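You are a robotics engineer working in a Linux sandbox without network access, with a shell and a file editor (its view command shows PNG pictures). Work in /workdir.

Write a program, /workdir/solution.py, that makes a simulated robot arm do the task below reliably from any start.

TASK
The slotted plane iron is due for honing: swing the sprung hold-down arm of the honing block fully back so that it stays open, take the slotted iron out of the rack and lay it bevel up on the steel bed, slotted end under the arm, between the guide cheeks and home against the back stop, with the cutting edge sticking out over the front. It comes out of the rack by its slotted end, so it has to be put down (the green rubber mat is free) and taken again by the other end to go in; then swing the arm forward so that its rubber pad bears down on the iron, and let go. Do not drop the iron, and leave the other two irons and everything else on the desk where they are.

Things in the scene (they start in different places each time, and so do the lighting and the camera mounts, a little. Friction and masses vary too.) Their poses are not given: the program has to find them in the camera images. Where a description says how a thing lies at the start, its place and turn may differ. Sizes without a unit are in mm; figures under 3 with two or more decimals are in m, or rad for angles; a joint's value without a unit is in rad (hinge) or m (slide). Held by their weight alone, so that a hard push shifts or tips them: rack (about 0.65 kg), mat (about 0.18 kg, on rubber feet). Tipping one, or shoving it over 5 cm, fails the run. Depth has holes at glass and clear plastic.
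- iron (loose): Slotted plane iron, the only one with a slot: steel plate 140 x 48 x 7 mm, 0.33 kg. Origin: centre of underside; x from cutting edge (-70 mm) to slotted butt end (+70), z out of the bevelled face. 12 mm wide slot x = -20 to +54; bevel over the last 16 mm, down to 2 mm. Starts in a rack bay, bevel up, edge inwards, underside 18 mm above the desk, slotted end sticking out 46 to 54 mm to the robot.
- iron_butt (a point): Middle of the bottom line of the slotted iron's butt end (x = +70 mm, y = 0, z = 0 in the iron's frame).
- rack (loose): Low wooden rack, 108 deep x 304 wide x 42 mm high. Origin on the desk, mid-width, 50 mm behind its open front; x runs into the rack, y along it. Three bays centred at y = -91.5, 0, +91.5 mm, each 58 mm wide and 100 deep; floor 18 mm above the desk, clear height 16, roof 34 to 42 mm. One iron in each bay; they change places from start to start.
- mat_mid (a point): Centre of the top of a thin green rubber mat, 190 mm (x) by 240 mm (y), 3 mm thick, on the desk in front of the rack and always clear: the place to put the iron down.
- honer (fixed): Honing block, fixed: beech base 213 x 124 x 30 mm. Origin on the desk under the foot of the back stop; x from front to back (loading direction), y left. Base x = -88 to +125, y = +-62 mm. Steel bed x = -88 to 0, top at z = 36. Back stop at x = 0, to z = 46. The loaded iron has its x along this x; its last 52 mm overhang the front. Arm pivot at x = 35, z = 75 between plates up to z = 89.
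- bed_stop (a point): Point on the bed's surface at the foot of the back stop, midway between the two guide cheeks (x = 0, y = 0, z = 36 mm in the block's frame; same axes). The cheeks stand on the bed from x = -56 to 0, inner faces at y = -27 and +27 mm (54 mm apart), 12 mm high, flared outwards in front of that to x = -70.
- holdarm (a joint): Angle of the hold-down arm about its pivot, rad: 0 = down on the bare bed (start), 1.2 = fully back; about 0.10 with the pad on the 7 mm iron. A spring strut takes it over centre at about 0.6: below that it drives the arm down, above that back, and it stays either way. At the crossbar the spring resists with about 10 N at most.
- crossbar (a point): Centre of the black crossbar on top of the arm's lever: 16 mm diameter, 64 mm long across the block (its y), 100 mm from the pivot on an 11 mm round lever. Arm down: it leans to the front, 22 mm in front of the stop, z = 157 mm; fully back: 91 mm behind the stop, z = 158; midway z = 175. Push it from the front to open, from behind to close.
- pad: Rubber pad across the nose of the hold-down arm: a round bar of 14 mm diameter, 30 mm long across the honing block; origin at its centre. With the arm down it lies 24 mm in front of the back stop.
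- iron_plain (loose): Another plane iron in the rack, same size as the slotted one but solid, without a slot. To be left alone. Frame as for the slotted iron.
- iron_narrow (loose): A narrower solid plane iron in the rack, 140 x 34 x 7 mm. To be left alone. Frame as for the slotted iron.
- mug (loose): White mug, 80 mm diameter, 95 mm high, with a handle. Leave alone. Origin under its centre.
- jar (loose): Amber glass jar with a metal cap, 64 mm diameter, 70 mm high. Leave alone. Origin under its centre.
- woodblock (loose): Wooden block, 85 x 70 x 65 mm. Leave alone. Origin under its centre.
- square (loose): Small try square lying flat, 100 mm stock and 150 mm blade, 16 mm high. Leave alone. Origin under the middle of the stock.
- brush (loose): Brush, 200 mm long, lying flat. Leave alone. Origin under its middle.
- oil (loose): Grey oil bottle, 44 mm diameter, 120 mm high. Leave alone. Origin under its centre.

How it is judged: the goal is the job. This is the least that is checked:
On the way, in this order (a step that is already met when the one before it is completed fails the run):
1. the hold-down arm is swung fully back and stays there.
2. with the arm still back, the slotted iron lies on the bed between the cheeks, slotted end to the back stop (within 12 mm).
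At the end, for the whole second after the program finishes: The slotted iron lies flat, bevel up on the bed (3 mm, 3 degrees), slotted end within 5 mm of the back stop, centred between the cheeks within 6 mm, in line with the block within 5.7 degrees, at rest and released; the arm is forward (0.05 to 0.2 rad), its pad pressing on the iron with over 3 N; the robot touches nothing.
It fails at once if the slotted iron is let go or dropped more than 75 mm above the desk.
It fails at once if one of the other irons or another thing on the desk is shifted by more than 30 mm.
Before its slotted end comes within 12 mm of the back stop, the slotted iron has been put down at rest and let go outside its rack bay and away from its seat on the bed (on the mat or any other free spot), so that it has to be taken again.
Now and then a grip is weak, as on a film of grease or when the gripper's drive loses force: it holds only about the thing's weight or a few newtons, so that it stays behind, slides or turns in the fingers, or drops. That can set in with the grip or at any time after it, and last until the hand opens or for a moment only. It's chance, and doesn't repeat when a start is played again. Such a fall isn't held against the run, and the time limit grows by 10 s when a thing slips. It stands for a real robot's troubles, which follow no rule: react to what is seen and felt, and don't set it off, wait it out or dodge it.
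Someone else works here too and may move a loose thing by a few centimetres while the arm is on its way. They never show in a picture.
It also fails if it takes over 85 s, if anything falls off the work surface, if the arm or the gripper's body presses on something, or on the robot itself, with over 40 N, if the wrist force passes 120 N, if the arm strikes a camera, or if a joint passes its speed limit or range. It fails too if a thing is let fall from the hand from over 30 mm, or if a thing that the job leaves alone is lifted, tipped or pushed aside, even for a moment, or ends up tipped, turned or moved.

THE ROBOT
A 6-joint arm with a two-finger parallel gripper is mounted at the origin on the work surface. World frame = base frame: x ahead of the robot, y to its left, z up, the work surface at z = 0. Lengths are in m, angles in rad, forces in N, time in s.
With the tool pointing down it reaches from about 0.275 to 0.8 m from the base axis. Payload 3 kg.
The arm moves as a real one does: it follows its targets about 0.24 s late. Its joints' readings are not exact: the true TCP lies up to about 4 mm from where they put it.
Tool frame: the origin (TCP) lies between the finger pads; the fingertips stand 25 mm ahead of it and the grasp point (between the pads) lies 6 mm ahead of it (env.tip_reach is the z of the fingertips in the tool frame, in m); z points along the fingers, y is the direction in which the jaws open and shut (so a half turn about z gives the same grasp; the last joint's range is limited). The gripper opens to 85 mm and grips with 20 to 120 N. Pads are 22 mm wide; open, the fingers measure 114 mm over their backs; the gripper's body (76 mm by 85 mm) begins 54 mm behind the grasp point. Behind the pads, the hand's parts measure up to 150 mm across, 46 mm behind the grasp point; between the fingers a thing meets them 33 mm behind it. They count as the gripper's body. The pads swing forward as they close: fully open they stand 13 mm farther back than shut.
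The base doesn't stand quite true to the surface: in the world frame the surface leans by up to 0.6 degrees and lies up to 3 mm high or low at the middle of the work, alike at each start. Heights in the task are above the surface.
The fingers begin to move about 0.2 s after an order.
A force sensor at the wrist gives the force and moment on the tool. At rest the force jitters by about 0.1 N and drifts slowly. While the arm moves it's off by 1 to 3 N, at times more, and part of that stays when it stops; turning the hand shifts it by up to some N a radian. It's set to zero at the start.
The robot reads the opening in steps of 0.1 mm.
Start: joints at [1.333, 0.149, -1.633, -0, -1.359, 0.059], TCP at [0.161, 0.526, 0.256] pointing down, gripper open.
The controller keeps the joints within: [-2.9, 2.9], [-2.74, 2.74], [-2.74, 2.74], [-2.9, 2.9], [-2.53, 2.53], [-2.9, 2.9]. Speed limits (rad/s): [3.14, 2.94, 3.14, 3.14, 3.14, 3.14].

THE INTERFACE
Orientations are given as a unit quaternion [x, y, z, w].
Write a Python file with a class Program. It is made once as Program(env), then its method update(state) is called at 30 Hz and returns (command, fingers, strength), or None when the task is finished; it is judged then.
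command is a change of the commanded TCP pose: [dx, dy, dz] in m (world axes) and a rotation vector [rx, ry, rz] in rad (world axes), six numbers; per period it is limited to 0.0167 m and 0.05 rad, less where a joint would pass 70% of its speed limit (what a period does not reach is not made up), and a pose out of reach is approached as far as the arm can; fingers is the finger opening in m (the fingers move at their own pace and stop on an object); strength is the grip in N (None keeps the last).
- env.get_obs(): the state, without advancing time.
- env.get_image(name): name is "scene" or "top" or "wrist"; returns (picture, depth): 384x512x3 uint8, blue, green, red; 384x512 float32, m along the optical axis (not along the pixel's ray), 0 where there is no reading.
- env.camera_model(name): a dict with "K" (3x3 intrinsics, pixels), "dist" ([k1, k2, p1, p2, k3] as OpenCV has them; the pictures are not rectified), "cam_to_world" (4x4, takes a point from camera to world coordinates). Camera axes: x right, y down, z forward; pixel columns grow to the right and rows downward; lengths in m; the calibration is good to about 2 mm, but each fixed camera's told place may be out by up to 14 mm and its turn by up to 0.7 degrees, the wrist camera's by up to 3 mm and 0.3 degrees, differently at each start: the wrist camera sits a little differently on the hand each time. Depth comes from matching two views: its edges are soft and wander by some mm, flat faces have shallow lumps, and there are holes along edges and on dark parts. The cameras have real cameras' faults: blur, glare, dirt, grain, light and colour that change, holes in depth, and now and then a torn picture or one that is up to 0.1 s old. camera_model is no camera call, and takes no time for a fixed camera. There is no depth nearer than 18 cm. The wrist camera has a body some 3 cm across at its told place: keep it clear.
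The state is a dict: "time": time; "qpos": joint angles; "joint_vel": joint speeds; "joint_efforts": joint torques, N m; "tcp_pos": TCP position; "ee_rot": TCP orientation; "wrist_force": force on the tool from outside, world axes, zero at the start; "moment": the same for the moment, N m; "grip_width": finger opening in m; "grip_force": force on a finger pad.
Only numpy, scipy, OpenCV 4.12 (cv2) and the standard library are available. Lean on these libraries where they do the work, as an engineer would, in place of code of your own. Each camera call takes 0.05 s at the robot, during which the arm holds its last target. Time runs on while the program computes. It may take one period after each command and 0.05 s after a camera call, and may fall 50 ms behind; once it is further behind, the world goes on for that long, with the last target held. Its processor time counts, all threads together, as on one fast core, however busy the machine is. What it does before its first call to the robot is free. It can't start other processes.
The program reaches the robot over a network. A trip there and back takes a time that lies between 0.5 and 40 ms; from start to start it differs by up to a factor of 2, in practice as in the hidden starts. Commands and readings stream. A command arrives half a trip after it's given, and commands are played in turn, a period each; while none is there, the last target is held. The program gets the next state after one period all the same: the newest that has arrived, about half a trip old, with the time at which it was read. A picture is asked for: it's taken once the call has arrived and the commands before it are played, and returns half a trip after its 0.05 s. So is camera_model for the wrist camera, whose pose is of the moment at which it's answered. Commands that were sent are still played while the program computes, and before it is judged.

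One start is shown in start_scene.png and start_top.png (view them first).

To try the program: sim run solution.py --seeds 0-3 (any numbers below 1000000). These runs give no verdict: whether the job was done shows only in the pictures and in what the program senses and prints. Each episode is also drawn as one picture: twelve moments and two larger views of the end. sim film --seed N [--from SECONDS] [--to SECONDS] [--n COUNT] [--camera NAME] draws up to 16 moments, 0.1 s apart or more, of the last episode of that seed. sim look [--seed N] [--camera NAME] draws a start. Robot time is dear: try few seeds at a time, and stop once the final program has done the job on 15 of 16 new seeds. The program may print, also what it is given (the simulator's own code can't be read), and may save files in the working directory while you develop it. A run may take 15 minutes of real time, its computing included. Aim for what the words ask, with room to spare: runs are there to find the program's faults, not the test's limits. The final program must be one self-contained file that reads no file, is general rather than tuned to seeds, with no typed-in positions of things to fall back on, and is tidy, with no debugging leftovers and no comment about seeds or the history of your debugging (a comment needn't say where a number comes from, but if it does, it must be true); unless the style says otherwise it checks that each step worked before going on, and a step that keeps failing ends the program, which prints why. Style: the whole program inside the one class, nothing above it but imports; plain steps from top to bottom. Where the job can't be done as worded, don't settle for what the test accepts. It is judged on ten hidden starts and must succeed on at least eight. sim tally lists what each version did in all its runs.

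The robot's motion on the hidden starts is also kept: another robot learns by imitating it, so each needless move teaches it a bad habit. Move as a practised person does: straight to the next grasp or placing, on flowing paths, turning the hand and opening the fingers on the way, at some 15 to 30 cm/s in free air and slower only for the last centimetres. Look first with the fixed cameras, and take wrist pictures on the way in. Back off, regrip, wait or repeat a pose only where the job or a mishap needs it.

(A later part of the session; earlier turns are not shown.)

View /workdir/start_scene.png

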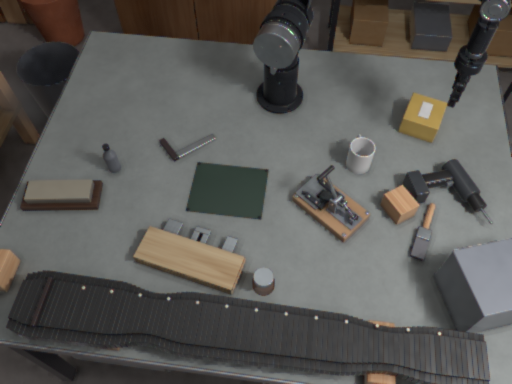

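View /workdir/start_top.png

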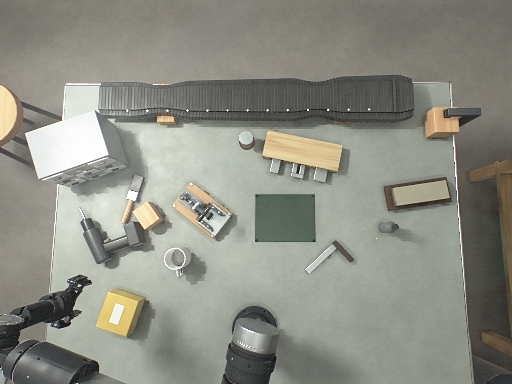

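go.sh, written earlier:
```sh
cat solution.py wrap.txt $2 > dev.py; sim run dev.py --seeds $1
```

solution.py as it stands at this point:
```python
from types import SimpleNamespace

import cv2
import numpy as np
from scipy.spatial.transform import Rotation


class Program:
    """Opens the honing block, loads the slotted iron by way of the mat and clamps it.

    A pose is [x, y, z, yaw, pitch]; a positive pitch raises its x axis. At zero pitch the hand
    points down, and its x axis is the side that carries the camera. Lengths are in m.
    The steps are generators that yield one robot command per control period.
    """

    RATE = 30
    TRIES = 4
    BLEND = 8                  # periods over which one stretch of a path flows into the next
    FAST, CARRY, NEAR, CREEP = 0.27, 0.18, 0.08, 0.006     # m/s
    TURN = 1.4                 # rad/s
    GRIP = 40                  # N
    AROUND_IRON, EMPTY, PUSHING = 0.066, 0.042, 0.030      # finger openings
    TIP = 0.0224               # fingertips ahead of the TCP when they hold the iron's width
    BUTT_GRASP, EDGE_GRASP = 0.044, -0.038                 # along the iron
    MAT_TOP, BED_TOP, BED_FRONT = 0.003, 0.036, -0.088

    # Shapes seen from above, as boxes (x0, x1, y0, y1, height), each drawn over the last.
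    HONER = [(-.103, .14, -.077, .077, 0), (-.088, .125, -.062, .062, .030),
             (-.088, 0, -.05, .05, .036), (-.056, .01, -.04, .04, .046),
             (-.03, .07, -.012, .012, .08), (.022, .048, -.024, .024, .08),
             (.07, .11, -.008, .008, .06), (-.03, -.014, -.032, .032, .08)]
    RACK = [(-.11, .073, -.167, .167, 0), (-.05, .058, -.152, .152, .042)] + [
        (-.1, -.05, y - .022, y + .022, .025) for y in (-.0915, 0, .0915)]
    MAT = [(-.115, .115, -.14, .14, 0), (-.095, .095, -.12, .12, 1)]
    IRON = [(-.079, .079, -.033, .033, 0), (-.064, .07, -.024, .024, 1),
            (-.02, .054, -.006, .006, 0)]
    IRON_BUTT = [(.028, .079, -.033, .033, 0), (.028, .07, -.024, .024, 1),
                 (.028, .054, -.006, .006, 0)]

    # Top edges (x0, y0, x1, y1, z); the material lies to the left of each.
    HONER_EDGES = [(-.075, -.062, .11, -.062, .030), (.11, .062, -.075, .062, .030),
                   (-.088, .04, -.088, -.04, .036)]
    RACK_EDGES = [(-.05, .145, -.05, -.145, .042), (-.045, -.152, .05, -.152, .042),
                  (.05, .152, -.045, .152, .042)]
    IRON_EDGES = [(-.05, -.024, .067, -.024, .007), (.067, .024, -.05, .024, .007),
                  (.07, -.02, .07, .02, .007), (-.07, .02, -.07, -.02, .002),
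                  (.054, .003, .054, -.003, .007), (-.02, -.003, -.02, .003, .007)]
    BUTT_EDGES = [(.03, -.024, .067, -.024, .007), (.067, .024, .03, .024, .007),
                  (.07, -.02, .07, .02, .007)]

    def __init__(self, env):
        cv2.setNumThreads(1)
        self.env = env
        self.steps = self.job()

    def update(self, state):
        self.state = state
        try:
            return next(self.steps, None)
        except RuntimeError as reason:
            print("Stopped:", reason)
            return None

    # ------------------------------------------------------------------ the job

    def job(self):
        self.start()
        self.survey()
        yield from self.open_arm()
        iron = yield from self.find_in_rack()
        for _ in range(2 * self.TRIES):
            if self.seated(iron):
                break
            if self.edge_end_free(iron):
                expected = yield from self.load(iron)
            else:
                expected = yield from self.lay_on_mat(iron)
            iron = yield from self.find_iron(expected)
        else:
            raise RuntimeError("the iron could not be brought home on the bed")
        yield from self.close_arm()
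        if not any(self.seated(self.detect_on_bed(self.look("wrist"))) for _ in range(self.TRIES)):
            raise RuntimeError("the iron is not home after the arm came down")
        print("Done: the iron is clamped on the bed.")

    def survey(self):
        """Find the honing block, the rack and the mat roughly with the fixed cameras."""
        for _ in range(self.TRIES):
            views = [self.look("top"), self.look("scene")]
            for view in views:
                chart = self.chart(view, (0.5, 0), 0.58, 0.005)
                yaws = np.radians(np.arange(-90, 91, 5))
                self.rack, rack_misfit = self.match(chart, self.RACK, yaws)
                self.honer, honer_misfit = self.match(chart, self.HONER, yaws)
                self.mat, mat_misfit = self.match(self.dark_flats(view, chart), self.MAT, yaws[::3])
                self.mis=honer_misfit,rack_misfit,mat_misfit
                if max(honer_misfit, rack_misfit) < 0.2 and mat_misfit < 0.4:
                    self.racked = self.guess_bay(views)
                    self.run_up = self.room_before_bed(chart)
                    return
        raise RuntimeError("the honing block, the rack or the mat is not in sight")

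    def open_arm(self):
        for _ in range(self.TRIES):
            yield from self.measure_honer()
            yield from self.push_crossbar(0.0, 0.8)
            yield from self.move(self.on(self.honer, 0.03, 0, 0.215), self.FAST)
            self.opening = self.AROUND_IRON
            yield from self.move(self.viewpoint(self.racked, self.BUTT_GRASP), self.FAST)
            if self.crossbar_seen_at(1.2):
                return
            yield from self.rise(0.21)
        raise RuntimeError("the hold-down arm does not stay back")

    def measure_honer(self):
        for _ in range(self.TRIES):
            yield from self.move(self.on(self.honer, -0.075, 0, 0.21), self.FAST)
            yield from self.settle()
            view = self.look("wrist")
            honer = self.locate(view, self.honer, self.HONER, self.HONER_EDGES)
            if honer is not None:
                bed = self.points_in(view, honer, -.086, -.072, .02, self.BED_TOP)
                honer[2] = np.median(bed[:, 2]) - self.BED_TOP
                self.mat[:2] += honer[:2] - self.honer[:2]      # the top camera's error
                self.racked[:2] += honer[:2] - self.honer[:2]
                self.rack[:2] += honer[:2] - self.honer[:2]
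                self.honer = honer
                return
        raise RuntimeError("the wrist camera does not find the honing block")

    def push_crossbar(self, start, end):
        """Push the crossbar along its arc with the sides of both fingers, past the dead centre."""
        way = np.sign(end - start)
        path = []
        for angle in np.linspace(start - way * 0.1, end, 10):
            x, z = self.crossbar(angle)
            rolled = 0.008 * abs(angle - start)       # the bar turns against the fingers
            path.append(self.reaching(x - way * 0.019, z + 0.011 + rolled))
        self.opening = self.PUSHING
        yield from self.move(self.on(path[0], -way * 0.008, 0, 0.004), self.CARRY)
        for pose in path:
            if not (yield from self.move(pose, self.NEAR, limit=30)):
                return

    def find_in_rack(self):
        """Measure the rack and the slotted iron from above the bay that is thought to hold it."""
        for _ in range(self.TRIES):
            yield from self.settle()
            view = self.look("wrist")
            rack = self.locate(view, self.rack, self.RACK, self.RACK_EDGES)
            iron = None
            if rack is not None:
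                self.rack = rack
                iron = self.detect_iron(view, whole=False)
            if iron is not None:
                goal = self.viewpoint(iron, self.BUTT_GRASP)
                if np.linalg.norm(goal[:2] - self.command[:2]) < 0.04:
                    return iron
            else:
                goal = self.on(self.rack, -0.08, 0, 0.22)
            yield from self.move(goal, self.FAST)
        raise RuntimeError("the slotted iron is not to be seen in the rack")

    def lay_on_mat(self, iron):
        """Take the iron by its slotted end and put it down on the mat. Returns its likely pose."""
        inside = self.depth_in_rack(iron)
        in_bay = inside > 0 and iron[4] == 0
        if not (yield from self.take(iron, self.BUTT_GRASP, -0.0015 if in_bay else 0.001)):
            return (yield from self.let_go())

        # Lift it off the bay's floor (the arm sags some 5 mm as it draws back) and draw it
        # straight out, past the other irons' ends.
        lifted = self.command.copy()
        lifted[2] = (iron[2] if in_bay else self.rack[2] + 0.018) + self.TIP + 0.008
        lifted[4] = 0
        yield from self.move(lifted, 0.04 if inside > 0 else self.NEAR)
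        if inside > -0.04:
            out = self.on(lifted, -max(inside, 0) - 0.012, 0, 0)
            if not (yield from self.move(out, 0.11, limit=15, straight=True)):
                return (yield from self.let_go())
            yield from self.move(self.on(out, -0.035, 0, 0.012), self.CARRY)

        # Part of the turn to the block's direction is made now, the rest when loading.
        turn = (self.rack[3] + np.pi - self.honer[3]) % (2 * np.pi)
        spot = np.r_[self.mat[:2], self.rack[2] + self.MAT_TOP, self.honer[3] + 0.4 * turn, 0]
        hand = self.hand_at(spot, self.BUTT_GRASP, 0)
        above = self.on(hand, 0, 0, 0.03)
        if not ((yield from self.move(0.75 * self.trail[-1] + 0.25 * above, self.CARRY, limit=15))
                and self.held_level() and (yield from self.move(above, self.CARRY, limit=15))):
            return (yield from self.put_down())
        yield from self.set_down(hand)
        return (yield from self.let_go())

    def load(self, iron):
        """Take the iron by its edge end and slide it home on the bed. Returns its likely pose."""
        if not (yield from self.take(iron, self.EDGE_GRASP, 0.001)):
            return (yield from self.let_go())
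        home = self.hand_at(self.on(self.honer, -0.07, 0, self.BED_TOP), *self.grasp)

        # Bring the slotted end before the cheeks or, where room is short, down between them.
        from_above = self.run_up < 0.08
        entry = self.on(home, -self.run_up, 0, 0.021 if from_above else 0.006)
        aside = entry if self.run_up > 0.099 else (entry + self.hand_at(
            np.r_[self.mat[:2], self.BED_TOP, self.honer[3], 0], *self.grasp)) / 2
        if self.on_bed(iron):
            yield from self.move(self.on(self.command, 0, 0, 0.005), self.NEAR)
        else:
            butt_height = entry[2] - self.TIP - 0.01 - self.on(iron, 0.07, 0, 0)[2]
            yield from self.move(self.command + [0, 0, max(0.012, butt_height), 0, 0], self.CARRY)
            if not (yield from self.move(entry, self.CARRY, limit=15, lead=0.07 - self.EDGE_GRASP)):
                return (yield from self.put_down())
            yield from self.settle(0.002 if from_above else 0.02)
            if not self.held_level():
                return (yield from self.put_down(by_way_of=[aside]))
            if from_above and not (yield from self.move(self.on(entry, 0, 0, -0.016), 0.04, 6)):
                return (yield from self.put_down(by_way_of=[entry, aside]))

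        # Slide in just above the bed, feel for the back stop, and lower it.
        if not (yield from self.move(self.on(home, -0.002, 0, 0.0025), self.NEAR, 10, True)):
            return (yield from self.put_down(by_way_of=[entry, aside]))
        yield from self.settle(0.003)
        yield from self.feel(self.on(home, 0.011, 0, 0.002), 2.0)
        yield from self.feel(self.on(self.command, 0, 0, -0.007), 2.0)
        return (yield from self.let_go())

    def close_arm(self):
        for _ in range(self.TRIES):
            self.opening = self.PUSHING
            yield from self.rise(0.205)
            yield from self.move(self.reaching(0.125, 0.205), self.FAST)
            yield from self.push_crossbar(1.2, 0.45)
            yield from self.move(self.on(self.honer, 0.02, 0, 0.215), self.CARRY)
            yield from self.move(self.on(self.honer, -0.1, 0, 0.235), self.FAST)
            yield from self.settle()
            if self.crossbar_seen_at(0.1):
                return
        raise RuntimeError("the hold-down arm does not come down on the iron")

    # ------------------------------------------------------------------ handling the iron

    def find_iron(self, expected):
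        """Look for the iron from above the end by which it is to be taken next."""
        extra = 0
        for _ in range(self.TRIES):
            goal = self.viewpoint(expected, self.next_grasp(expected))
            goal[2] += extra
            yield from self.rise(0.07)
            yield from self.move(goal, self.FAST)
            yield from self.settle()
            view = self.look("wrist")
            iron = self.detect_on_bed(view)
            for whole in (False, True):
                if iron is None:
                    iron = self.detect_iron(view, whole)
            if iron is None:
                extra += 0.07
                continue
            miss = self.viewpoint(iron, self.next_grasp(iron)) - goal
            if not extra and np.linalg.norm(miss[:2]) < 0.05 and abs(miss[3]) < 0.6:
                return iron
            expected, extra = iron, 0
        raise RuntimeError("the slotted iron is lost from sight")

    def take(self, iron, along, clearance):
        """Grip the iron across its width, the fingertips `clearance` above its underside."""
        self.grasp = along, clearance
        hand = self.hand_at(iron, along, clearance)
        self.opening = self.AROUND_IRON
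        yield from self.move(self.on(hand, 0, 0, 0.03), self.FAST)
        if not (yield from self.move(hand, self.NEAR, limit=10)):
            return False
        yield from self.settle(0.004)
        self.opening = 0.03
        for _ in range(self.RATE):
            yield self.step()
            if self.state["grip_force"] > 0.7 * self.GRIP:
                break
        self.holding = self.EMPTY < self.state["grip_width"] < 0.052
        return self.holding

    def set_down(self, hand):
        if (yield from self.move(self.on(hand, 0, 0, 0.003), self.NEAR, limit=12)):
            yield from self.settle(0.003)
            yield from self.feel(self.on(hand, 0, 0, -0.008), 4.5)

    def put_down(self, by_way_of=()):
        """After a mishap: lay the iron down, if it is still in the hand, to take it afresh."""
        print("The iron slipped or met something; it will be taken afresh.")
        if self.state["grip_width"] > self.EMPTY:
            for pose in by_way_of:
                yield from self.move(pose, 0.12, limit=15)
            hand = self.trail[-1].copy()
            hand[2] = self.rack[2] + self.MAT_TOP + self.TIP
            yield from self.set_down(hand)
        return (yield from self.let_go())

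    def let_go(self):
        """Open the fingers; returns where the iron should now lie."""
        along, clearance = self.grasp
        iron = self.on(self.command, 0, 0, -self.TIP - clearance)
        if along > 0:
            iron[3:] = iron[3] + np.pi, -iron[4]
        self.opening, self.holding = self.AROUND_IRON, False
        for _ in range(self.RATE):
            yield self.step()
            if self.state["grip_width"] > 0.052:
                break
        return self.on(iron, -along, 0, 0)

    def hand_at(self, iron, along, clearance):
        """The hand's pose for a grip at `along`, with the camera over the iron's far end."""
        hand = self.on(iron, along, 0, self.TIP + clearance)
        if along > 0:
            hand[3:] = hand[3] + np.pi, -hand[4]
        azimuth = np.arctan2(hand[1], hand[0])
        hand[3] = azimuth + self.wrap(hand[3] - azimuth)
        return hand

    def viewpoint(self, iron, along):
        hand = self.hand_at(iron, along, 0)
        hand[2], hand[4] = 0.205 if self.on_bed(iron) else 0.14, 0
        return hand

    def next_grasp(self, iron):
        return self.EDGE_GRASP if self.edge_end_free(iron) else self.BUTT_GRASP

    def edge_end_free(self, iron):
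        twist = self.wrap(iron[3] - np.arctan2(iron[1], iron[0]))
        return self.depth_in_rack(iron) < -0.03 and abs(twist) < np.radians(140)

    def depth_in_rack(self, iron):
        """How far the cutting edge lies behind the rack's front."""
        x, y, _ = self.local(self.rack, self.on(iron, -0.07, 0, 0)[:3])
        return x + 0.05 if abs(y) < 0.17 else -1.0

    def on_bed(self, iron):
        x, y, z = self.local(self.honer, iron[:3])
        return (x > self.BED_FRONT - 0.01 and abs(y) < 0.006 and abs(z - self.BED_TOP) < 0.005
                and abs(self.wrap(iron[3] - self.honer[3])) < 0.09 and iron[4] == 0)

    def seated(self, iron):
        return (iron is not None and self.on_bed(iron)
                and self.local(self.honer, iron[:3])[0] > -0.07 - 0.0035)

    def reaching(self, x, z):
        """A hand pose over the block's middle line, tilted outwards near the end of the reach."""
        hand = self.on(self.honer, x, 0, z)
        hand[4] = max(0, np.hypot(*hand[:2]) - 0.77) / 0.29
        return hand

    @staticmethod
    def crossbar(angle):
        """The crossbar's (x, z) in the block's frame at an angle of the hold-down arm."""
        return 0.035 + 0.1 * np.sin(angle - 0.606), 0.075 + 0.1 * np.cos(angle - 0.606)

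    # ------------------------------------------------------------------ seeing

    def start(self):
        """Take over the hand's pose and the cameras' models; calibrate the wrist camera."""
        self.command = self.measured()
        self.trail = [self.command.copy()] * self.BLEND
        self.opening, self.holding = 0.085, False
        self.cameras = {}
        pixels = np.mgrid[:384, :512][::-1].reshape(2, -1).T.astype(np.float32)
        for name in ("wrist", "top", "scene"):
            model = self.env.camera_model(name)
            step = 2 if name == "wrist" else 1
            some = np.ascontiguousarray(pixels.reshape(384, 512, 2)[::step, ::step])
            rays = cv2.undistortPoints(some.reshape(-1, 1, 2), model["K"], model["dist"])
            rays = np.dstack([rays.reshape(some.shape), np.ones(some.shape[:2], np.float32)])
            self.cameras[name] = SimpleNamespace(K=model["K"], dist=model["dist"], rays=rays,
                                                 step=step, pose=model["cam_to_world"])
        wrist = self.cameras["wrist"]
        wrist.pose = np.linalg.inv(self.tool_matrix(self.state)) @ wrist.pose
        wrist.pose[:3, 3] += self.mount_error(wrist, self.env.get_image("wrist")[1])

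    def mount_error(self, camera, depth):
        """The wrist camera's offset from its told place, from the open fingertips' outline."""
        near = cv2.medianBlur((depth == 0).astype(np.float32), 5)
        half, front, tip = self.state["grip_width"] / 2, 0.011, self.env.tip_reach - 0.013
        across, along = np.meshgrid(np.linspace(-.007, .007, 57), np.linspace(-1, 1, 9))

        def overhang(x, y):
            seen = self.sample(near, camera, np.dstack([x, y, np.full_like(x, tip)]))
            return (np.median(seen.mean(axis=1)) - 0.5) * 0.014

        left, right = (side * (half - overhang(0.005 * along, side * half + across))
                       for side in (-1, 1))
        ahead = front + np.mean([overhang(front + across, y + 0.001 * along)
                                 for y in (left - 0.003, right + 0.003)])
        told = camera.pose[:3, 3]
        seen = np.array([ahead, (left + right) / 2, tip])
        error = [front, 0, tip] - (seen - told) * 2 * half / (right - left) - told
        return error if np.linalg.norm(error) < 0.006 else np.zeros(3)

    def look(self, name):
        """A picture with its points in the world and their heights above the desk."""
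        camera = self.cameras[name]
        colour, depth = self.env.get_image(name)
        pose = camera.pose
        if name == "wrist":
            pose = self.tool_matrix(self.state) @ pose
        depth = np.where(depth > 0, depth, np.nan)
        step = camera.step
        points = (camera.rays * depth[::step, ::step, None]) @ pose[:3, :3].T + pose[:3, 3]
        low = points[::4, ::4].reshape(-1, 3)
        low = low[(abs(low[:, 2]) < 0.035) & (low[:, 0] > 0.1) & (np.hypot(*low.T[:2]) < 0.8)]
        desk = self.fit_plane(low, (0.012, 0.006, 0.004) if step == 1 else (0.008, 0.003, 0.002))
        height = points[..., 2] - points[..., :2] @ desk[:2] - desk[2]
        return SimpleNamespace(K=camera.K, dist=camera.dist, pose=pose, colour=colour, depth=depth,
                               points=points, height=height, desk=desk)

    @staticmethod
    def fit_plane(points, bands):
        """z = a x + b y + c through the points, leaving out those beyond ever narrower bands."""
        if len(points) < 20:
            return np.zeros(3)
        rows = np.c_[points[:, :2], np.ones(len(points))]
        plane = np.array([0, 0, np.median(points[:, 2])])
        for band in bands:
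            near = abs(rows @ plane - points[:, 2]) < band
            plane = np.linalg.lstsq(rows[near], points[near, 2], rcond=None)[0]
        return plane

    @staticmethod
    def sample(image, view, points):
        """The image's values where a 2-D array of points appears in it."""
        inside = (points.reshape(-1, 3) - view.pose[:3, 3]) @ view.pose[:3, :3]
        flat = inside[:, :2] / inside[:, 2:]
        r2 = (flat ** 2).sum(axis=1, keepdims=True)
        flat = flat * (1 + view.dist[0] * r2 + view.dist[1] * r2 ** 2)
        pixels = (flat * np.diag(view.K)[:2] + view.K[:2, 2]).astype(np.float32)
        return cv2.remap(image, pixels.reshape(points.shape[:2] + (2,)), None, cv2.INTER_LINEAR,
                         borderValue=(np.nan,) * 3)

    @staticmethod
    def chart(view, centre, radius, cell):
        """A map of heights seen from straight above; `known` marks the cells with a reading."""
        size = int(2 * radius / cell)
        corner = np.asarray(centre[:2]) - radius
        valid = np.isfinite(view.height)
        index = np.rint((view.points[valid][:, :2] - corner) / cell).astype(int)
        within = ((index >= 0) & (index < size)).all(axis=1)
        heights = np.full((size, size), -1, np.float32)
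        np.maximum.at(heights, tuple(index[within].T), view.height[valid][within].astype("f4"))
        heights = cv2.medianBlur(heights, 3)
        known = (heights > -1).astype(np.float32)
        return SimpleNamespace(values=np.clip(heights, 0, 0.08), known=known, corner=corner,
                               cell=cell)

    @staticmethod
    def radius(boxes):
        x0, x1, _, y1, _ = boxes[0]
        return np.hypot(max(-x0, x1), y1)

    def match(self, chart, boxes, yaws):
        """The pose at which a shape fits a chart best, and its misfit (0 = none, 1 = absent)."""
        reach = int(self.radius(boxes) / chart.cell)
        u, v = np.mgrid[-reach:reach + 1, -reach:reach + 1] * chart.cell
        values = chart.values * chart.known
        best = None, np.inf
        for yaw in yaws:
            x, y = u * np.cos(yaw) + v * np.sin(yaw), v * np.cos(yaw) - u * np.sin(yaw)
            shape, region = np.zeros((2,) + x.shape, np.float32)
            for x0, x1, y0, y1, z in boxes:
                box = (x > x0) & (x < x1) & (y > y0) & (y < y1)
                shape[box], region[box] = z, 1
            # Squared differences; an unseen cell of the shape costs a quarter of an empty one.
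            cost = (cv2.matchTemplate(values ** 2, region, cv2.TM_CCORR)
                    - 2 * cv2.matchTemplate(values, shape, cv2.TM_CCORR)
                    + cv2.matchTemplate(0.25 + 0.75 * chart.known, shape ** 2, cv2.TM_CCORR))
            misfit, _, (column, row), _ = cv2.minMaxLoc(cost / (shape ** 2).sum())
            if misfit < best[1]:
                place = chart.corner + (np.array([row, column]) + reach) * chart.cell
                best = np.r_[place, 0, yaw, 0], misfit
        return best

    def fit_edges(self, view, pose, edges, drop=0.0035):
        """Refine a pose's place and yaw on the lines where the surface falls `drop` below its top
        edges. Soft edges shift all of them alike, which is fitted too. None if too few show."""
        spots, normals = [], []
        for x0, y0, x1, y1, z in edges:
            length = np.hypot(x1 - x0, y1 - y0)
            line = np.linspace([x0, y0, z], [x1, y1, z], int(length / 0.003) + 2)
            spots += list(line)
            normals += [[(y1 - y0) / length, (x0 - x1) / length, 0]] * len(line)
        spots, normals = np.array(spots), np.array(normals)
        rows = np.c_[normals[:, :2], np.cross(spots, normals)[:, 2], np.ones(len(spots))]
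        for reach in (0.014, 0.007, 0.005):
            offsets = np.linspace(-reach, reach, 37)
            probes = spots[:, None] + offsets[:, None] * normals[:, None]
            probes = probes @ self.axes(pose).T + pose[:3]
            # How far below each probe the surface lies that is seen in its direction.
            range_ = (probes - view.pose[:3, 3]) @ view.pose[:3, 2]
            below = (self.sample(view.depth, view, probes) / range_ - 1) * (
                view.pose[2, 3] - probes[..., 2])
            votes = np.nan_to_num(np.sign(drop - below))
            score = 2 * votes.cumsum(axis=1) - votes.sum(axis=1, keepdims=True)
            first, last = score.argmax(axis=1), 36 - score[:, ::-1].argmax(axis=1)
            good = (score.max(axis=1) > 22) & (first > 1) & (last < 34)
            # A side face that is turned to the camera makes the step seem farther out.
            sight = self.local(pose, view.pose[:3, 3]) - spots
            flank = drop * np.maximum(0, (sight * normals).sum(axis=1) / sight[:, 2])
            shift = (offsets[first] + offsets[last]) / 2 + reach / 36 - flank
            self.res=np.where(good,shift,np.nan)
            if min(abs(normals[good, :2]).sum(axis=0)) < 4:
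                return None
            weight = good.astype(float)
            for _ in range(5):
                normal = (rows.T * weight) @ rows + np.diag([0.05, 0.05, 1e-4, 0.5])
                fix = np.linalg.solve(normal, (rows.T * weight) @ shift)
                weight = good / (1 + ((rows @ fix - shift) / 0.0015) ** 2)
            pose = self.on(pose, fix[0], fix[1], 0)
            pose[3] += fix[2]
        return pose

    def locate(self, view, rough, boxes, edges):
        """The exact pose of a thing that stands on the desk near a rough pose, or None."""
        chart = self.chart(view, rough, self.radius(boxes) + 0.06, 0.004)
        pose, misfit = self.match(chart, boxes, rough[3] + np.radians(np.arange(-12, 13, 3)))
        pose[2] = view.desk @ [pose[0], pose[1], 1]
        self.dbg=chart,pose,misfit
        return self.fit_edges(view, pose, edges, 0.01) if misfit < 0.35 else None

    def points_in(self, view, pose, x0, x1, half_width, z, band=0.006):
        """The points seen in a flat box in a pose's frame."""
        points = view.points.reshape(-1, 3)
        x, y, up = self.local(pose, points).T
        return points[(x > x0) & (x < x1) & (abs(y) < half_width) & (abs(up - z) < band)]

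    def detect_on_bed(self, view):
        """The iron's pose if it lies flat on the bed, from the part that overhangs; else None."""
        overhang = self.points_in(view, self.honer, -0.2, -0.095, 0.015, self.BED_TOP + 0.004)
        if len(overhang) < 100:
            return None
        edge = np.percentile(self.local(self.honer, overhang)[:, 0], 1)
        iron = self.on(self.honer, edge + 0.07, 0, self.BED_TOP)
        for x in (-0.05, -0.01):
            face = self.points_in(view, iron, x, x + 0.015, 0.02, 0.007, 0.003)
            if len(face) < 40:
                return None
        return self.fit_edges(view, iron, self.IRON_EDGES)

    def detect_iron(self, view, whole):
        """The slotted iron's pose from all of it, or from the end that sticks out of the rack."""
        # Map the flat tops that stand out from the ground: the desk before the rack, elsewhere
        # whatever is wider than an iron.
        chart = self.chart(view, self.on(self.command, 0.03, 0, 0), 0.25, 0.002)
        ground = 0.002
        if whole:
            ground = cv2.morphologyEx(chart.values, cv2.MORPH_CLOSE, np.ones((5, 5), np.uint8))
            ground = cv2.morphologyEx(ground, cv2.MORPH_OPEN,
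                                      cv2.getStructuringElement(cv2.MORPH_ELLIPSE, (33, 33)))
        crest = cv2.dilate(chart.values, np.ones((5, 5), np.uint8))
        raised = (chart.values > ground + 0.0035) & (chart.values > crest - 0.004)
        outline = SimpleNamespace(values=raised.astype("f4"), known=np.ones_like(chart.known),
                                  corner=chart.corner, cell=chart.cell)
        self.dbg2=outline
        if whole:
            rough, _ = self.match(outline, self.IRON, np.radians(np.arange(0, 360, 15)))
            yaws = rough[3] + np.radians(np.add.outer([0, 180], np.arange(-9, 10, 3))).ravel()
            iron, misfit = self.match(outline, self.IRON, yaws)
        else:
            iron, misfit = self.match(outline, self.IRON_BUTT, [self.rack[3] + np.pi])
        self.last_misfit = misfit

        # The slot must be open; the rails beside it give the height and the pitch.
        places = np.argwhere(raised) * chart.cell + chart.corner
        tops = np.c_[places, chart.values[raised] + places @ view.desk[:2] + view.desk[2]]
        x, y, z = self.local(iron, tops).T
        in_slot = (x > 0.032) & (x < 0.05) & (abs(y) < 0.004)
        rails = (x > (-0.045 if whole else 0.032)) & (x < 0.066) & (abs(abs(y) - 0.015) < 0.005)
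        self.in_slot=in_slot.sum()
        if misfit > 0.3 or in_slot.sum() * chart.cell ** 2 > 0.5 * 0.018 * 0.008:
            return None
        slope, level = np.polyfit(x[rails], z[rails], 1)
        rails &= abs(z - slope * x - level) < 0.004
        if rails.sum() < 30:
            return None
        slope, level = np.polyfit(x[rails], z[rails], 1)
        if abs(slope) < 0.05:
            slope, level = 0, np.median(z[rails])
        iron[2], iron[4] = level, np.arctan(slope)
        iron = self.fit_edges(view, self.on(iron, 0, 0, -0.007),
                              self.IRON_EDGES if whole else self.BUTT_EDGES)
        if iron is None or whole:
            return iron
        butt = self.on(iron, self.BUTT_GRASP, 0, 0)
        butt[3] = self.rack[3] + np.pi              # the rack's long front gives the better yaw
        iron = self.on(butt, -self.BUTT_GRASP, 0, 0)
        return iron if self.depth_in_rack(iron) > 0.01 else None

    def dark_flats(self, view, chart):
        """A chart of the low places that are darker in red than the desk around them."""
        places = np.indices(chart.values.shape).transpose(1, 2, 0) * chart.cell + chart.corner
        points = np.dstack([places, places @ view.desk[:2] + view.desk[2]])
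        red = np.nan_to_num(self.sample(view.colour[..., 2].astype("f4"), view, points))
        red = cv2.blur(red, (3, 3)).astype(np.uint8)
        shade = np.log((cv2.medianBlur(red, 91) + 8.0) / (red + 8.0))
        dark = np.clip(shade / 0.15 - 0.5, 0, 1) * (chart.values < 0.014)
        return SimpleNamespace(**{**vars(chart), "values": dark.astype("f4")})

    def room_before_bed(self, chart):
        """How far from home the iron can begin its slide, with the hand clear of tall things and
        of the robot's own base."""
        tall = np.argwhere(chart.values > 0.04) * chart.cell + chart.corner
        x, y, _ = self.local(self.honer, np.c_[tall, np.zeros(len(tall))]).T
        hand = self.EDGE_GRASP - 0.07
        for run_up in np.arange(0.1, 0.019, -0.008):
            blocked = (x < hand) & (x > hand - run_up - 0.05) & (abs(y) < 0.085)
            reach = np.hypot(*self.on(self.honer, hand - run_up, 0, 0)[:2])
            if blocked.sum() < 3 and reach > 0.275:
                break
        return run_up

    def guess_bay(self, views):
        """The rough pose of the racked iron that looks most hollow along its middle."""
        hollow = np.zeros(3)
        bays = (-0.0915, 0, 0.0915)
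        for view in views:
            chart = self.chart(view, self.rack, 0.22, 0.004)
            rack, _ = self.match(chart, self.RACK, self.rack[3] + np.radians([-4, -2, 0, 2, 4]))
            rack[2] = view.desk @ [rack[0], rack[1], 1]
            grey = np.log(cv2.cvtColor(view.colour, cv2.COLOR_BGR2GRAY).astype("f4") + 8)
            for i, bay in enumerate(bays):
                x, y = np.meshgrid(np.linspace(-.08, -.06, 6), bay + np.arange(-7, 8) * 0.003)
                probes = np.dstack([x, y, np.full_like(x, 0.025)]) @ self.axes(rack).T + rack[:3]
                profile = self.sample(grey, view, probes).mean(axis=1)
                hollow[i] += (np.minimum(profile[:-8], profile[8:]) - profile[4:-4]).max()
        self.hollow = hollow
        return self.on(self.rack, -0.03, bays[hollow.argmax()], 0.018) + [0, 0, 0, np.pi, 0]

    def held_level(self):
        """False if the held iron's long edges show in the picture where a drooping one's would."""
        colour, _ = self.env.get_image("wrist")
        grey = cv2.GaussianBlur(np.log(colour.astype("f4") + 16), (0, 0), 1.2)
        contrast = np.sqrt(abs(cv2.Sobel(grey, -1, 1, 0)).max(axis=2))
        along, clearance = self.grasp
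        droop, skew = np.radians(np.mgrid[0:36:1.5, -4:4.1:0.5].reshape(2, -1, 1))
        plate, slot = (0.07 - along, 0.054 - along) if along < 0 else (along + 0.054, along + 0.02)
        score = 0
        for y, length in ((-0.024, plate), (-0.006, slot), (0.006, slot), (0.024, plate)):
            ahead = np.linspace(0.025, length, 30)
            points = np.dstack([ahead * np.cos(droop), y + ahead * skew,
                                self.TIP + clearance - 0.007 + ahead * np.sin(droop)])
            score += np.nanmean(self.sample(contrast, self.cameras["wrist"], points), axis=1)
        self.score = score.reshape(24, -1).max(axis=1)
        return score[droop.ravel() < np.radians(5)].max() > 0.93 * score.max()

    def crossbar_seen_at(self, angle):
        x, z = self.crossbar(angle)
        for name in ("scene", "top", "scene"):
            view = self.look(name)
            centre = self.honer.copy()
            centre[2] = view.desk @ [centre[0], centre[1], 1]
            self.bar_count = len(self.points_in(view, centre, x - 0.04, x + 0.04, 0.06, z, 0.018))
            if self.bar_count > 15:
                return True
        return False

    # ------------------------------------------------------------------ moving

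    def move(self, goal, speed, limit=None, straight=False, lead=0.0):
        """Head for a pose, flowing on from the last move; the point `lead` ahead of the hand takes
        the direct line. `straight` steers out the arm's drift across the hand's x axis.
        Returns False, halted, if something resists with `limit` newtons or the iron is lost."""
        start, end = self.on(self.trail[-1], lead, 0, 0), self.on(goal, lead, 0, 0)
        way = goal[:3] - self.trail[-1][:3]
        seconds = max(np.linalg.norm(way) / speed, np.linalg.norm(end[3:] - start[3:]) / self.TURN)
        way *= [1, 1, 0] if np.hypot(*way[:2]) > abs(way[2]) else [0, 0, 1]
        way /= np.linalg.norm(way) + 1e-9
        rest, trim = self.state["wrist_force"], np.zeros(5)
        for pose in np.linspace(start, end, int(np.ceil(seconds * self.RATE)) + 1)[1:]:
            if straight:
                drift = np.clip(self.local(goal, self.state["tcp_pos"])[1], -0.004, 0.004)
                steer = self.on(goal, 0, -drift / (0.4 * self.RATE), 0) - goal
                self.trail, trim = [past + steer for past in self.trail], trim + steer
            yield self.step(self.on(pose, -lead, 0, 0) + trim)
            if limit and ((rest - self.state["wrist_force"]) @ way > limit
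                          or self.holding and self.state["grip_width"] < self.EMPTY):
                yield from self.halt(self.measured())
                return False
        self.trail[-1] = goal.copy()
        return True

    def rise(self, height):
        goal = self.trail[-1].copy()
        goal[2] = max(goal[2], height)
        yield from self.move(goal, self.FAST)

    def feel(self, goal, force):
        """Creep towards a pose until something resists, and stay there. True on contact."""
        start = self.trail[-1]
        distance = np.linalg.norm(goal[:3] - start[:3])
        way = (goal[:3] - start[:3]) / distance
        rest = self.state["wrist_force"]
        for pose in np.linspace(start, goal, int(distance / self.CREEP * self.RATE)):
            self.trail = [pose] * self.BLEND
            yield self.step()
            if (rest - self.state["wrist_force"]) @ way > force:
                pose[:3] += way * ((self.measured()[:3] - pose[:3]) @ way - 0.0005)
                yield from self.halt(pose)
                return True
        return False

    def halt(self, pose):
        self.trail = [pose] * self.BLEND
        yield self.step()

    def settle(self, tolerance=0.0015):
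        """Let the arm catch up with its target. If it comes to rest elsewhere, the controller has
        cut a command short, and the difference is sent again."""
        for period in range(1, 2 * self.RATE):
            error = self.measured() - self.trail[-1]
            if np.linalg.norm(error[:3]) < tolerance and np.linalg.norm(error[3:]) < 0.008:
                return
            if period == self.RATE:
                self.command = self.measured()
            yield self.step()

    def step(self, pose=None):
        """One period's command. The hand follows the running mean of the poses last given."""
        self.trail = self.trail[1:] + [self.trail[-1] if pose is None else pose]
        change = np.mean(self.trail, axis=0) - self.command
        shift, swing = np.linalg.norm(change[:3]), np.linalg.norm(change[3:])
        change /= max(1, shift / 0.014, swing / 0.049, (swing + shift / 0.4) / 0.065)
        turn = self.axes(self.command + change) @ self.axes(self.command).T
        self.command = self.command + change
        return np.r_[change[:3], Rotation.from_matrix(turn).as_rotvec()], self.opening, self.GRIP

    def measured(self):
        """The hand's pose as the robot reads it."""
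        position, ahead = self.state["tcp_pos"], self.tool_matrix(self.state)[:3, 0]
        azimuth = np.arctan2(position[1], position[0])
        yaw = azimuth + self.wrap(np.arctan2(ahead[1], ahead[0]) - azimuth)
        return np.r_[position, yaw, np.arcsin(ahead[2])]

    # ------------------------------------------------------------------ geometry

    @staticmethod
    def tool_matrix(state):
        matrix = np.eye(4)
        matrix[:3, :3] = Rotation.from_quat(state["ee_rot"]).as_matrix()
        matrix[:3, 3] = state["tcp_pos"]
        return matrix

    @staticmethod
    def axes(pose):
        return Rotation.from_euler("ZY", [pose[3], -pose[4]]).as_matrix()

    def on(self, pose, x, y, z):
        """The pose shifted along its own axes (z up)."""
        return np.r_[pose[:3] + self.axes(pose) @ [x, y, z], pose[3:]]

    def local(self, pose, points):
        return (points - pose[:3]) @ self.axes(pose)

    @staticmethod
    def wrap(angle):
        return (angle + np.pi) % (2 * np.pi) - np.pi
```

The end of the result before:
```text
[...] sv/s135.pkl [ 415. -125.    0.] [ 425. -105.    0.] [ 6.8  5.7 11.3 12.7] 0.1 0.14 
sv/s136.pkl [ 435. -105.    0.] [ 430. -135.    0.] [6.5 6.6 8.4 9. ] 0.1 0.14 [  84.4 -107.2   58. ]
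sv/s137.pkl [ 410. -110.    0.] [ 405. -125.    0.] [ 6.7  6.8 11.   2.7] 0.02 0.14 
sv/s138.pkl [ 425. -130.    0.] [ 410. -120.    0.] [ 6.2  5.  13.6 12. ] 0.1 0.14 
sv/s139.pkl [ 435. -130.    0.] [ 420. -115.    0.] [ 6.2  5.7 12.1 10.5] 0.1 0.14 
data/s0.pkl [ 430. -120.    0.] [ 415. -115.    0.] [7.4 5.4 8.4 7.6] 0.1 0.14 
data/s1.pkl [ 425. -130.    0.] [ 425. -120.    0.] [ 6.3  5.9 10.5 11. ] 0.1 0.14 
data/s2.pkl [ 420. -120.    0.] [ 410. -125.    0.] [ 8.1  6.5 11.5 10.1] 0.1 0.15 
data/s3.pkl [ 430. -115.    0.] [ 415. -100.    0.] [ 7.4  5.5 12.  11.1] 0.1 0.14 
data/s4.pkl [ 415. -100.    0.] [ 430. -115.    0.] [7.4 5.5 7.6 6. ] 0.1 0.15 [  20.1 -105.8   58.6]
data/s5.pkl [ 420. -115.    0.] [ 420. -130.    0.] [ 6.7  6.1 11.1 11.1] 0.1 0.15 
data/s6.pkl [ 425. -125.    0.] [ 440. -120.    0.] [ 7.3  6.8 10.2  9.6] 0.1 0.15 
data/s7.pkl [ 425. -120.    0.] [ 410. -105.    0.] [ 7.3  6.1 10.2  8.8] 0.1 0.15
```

```bash
cd /workdir; python3 - <<'E'
s=open('solution.py').read()
s=s.replace('''            yield from self.move(self.on(out, -0.035, 0, 0.012), self.CARRY)
''','''            towards_mat = np.clip(self.local(out, self.mat[:3])[1], -0.02, 0.02)
            yield from self.move(self.on(out, -0.025, towards_mat, 0.014), 0.14)
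''').replace("        # straight out, past the other irons' ends.","        # straight out, then up above the other irons.")
open('solution.py','w').write(s)
E
sh go.sh 137,125,100,105,133 | grep -v -E 'printed|drawn|crossbar_seen'
```

```text
seed 137: ran (30.3 s, 0.12 s of it while the program computed)
  peaks (forces smoothed over 0.04 s; joint_speed as a share of its limit): {'wrist_N': 30.19, 'joint_speed': 0.5}
      0.0-  2.4 measure_honer None [459.1, 279.0, -3.4, 35.9, 0.0] mount [-1.4 -0.5 -1.5]
      2.4-  4.1 push_crossbar None F30 
      6.4-  7.2 find_in_rack [521.0, -315.4, 19.2, 122.2, 0.0] rack [535.6, -339.2, 0.7, -57.8, 0.0]
      7.2-  8.7 take True [497.8, -278.2, 41.2, -57.8, 0.1] w 46.5 f 44
     10.4- 10.4 held_level True [97, 100, 98, 95, 90, 85, 81, 77, 74, 72, 70, 69, 68, 67, 65, 64, 63, 62, 62, 61, 60, 59, 57, 57]
     11.8- 12.8 feel True F10 [434.0, -74.3, 25.3, -109.6, 0.1] inhoner [-227.7 -271.3   28.7]
      7.2- 13.1 lay_on_mat [419.1, -116.0, 4.9, 70.4, -0.0] F18 
     13.1- 16.3 find_iron [421.1, -109.3, 3.5, 69.1, 0.0] F3 inhoner [-258.7 -292.1    7. ]
     16.3- 17.9 take True [408.0, -144.5, 28.0, 69.1, 0.1] w 46.3 f 41
     20.7- 20.7 held_level True [95, 99, 99, 100, 96, 95, 94, 93, 92, 89, 86, 83, 80, 77, 75, 75, 74, 73, 73, 72, 71, 71, 70, 71]
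     21.8- 22.8 feel True F4 [373.3, 216.9, 58.6, 36.0, 0.0] inhoner [-105.9   -0.    62.1]
     22.8- 23.4 feel True F6 [373.4, 216.9, 57.7, 36.0, -0.0] inhoner [-105.9   -0.    61.2]
     16.3- 23.7 load [403.7, 238.9, 35.0, 35.9, 0.0] F26 
       on bed [-69.1, 0.1, 36.0] 0.1
     23.7- 24.9 find_iron [403.1, 238.5, 32.6, 36.0, 0.0] F6 inhoner [-69.1   0.1  36. ]
     25.9- 27.4 push_crossbar None F10 
     24.9- 28.9 close_arm None F9 
       on bed [-68.7, 0.6, 36.0] -0.3
    Done: the iron is clamped on the bed.
    log 31708_12699
seed 125: ran (31.08 s, 0.11 s of it while the program computed)
  peaks (forces smoothed over 0.04 s; joint_speed as a share of its limit): {'wrist_N': 26.54, 'joint_speed': 0.46}
      0.0-  3.5 measure_honer None [656.3, 80.2, -3.4, 45.9, 0.0] mount [ 0.4 -1.   0.3]
      3.5-  5.3 push_crossbar None F17 
      7.1-  7.9 find_in_rack [572.8, -326.7, 18.6, 179.8, 0.0] rack [602.4, -235.2, 0.7, -0.2, 0.0]
      7.9-  9.4 take True [529.0, -326.5, 40.5, -0.3, 0.1] w 46.8 f 32
     11.3- 11.3 held_level True [98, 100, 95, 90, 84, 79, 75, 70, 67, 63, 61, 59, 56, 54, 53, 53, 52, 51, 50, 49, 49, 49, 48, 48]
     13.2- 14.4 feel True F8 [414.0, -71.1, 24.4, -80.6, 0.1] inhoner [-277.3   68.5   27.9]
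      7.9- 14.7 lay_on_mat [421.3, -114.8, 4.1, 99.4, -0.0] F18 
     14.7- 17.9 find_iron [421.4, -109.8, 2.3, 99.9, 0.0] F3 inhoner [-300.    36.3    5.8]
     17.9- 19.5 take True [428.2, -146.9, 26.7, 99.9, 0.1] w 46.8 f 30
     21.5- 21.5 held_level True [98, 100, 98, 94, 89, 86, 84, 83, 81, 80, 79, 78, 76, 76, 75, 75, 73, 74, 73, 72, 72, 71, 71, 70]
     22.6- 23.6 feel True [583.0, 4.1, 58.7, 45.9, 0.1] inhoner [-105.6   -0.4   62.2]
     23.6- 24.2 feel True F4 [582.7, 4.3, 57.7, 45.9, 0.0] inhoner [-1.057e+02 -1.000e-01  6.120e+01]
     17.9- 24.5 load [608.8, 31.3, 35.0, 45.9, 0.0] F28 
       on bed [-69.6, 1.1, 36.0] -0.5
     24.5- 25.8 find_iron [607.0, 31.0, 32.6, 45.4, 0.0] inhoner [-69.6   1.1  36. ]
     26.7- 28.3 push_crossbar None F11 
     25.8- 29.6 close_arm None F10 
       on bed [-68.8, 1.2, 36.0] -0.8
    Done: the iron is clamped on the bed.
    log 32938_12650
seed 100: ran (30.62 s, 0.11 s of it while the program computed)
  peaks (forces smoothed over 0.04 s; joint_speed as a share of its limit): {'wrist_N': 27.21, 'joint_speed': 0.53}
      0.0-  2.7 measure_honer None [454.4, 226.3, -4.9, 29.3, 0.0] mount [1.9 0.1 1. ]
      2.7-  4.5 push_crossbar None F27 
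      6.5-  7.3 find_in_rack [588.7, -304.5, 17.3, 153.6, 0.0] rack [653.0, -234.7, -1.7, -26.4, 0.0]
      7.3-  8.8 take True [549.4, -285.2, 39.2, -26.5, 0.1] w 46.8 f 33
     10.6- 10.6 held_level True [97, 100, 99, 98, 96, 93, 90, 87, 83, 80, 77, 75, 73, 72, 72, 71, 71, 71, 71, 71, 71, 72, 72, 72]
     12.2- 13.0 feel True F9 [433.0, -75.3, 24.3, -101.0, 0.1] inhoner [-166.4 -252.5   29.2]
      7.3- 13.3 lay_on_mat [424.4, -118.7, 4.0, 79.0, -0.0] F15 
     13.3- 16.5 find_iron [425.3, -114.9, 1.6, 78.6, 0.0] F3 inhoner [-192.5 -283.3    6.5]
     16.5- 18.1 take True [418.2, -151.9, 26.0, 78.6, 0.1] w 46.8 f 31
     20.8- 20.8 held_level True [98, 100, 96, 95, 88, 81, 76, 71, 67, 64, 60, 59, 57, 57, 56, 56, 56, 55, 56, 56, 55, 52, 51, 51]
     21.9- 22.9 feel True [361.8, 175.0, 57.3, 29.3, 0.0] inhoner [-105.9    0.6   62.2]
     22.9- 23.7 feel True F13 [361.9, 175.0, 56.1, 29.4, -0.0] inhoner [-105.8    0.6   61.1]
     16.5- 24.0 load [394.7, 192.8, 33.4, 29.3, 0.0] F26 
       on bed [-69.2, 1.3, 36.0] 0.0
     24.0- 25.2 find_iron [393.4, 193.6, 31.1, 29.4, 0.0] F4 inhoner [-69.2   1.3  36. ]
     26.2- 27.8 push_crossbar None F9 
     25.2- 29.2 close_arm None F10 
       on bed [-68.9, 1.0, 36.0] -0.4
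    Done: the iron is clamped on the bed.
    log 34765_12612
seed 105: ran (31.02 s, 0.11 s of it while the program computed)
  peaks (forces smoothed over 0.04 s; joint_speed as a share of its limit): {'wrist_N': 26.02, 'joint_speed': 0.46}
      0.0-  3.1 measure_honer None [641.5, 234.3, -3.9, 43.1, 0.0] mount [ 0.5 -2.3  0.3]
      3.1-  4.8 push_crossbar None F13 
      6.6-  7.5 find_in_rack [611.6, -171.3, 17.5, 170.1, 0.0] rack [624.8, -266.0, -1.8, -9.9, 0.0]
      7.5-  9.0 take True [568.5, -163.6, 39.4, -9.9, 0.1] w 46.8 f 31
     10.8- 10.8 held_level True [97, 98, 100, 95, 91, 86, 81, 77, 75, 72, 71, 69, 69, 67, 67, 65, 64, 63, 60, 57, 53, 50, 47, 45]
     12.5- 13.2 feel True F6 [418.7, -71.2, 24.7, -86.1, 0.0] inhoner [-371.5  -70.8   28.7]
      7.5- 13.5 lay_on_mat [421.5, -115.7, 4.4, 93.9, -0.0] F17 
     13.5- 16.7 find_iron [422.2, -109.2, 2.8, 94.6, 0.0] F4 inhoner [-394.9 -100.9    6.8]
     16.7- 18.3 take True [425.5, -147.0, 27.2, 94.6, 0.0] w 46.8 f 28
     20.5- 20.5 held_level True [90, 93, 100, 96, 92, 87, 80, 75, 70, 67, 64, 60, 57, 56, 54, 53, 53, 52, 52, 51, 51, 50, 49, 49]
     22.2- 23.2 feel True [564.3, 162.4, 58.2, 43.1, 0.0] inhoner [-105.5    0.3   62.2]
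     23.2- 24.1 feel True F11 [564.4, 162.5, 57.1, 43.1, -0.0] inhoner [-105.4    0.3   61. ]
     16.7- 24.4 load [591.8, 187.8, 34.3, 43.1, 0.0] F27 
       on bed [-68.8, 1.0, 36.0] 0.2
     24.4- 25.7 find_iron [590.6, 188.1, 32.1, 43.3, 0.0] F3 inhoner [-68.8   1.   36. ]
     26.6- 28.2 push_crossbar None F17 
     25.7- 29.6 close_arm None F16 
       on bed [-68.0, 1.2, 36.0] 0.0
    Done: the iron is clamped on the bed.
    log 32960_12366
seed 133: ran (31.55 s, 0.1 s of it while the program computed)
  peaks (forces smoothed over 0.04 s; joint_speed as a share of its limit): {'wrist_N': 26.41, 'joint_speed': 0.46}
      0.0-  2.9 measure_honer None [465.0, 164.6, -2.4, 44.2, 0.0] mount [-0.6  0.1  0.3]
      2.9-  4.6 push_crossbar None F23 
      6.9-  7.8 find_in_rack [575.8, -413.2, 20.2, 159.8, 0.0] rack [633.2, -337.6, 1.7, -20.2, 0.0]
      7.8-  9.3 take True [534.7, -398.0, 42.2, -20.1, 0.1] w 46.8 f 30
     11.1- 11.1 held_level True [94, 99, 100, 99, 95, 91, 86, 80, 77, 73, 71, 69, 68, 67, 66, 65, 65, 63, 60, 59, 59, 59, 58, 58]
     13.1- 14.3 feel True F9 [419.7, -71.1, 25.3, -89.6, 0.1] inhoner [-196.7 -137.6   27.7]
      7.8- 14.6 lay_on_mat [420.0, -115.4, 5.0, 90.4, -0.0] F18 
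     14.6- 17.8 find_iron [420.8, -107.6, 3.6, 90.8, 0.0] inhoner [-221.3 -164.5    6. ]
     17.8- 19.5 take True F24 [421.6, -145.3, 28.1, 90.8, 0.1] w 46.3 f 39
     21.4- 21.4 held_level True [90, 94, 100, 93, 89, 81, 75, 73, 71, 69, 68, 67, 65, 63, 62, 61, 61, 60, 60, 59, 59, 59, 58, 59]
     23.1- 24.0 feel True F3 [388.9, 90.8, 59.8, 44.2, 0.0] inhoner [-105.9    0.    62.2]
     24.0- 24.7 feel True F7 [388.9, 90.9, 58.9, 44.1, -0.0] inhoner [-1.059e+02  1.000e-01  6.120e+01]
     17.8- 25.0 load [415.8, 116.9, 36.1, 44.2, 0.0] F27 
       on bed [-69.2, 0.8, 36.0] -0.2
     25.0- 26.2 find_iron [414.7, 117.0, 33.6, 43.9, 0.0] F4 inhoner [-69.2   0.8  36. ]
     27.1- 28.7 push_crossbar None F11 
     26.2- 30.1 close_arm None F10 
       on bed [-68.7, 0.7, 36.0] -0.8
    Done: the iron is clamped on the bed.
    log 34333_12758
5 run
```

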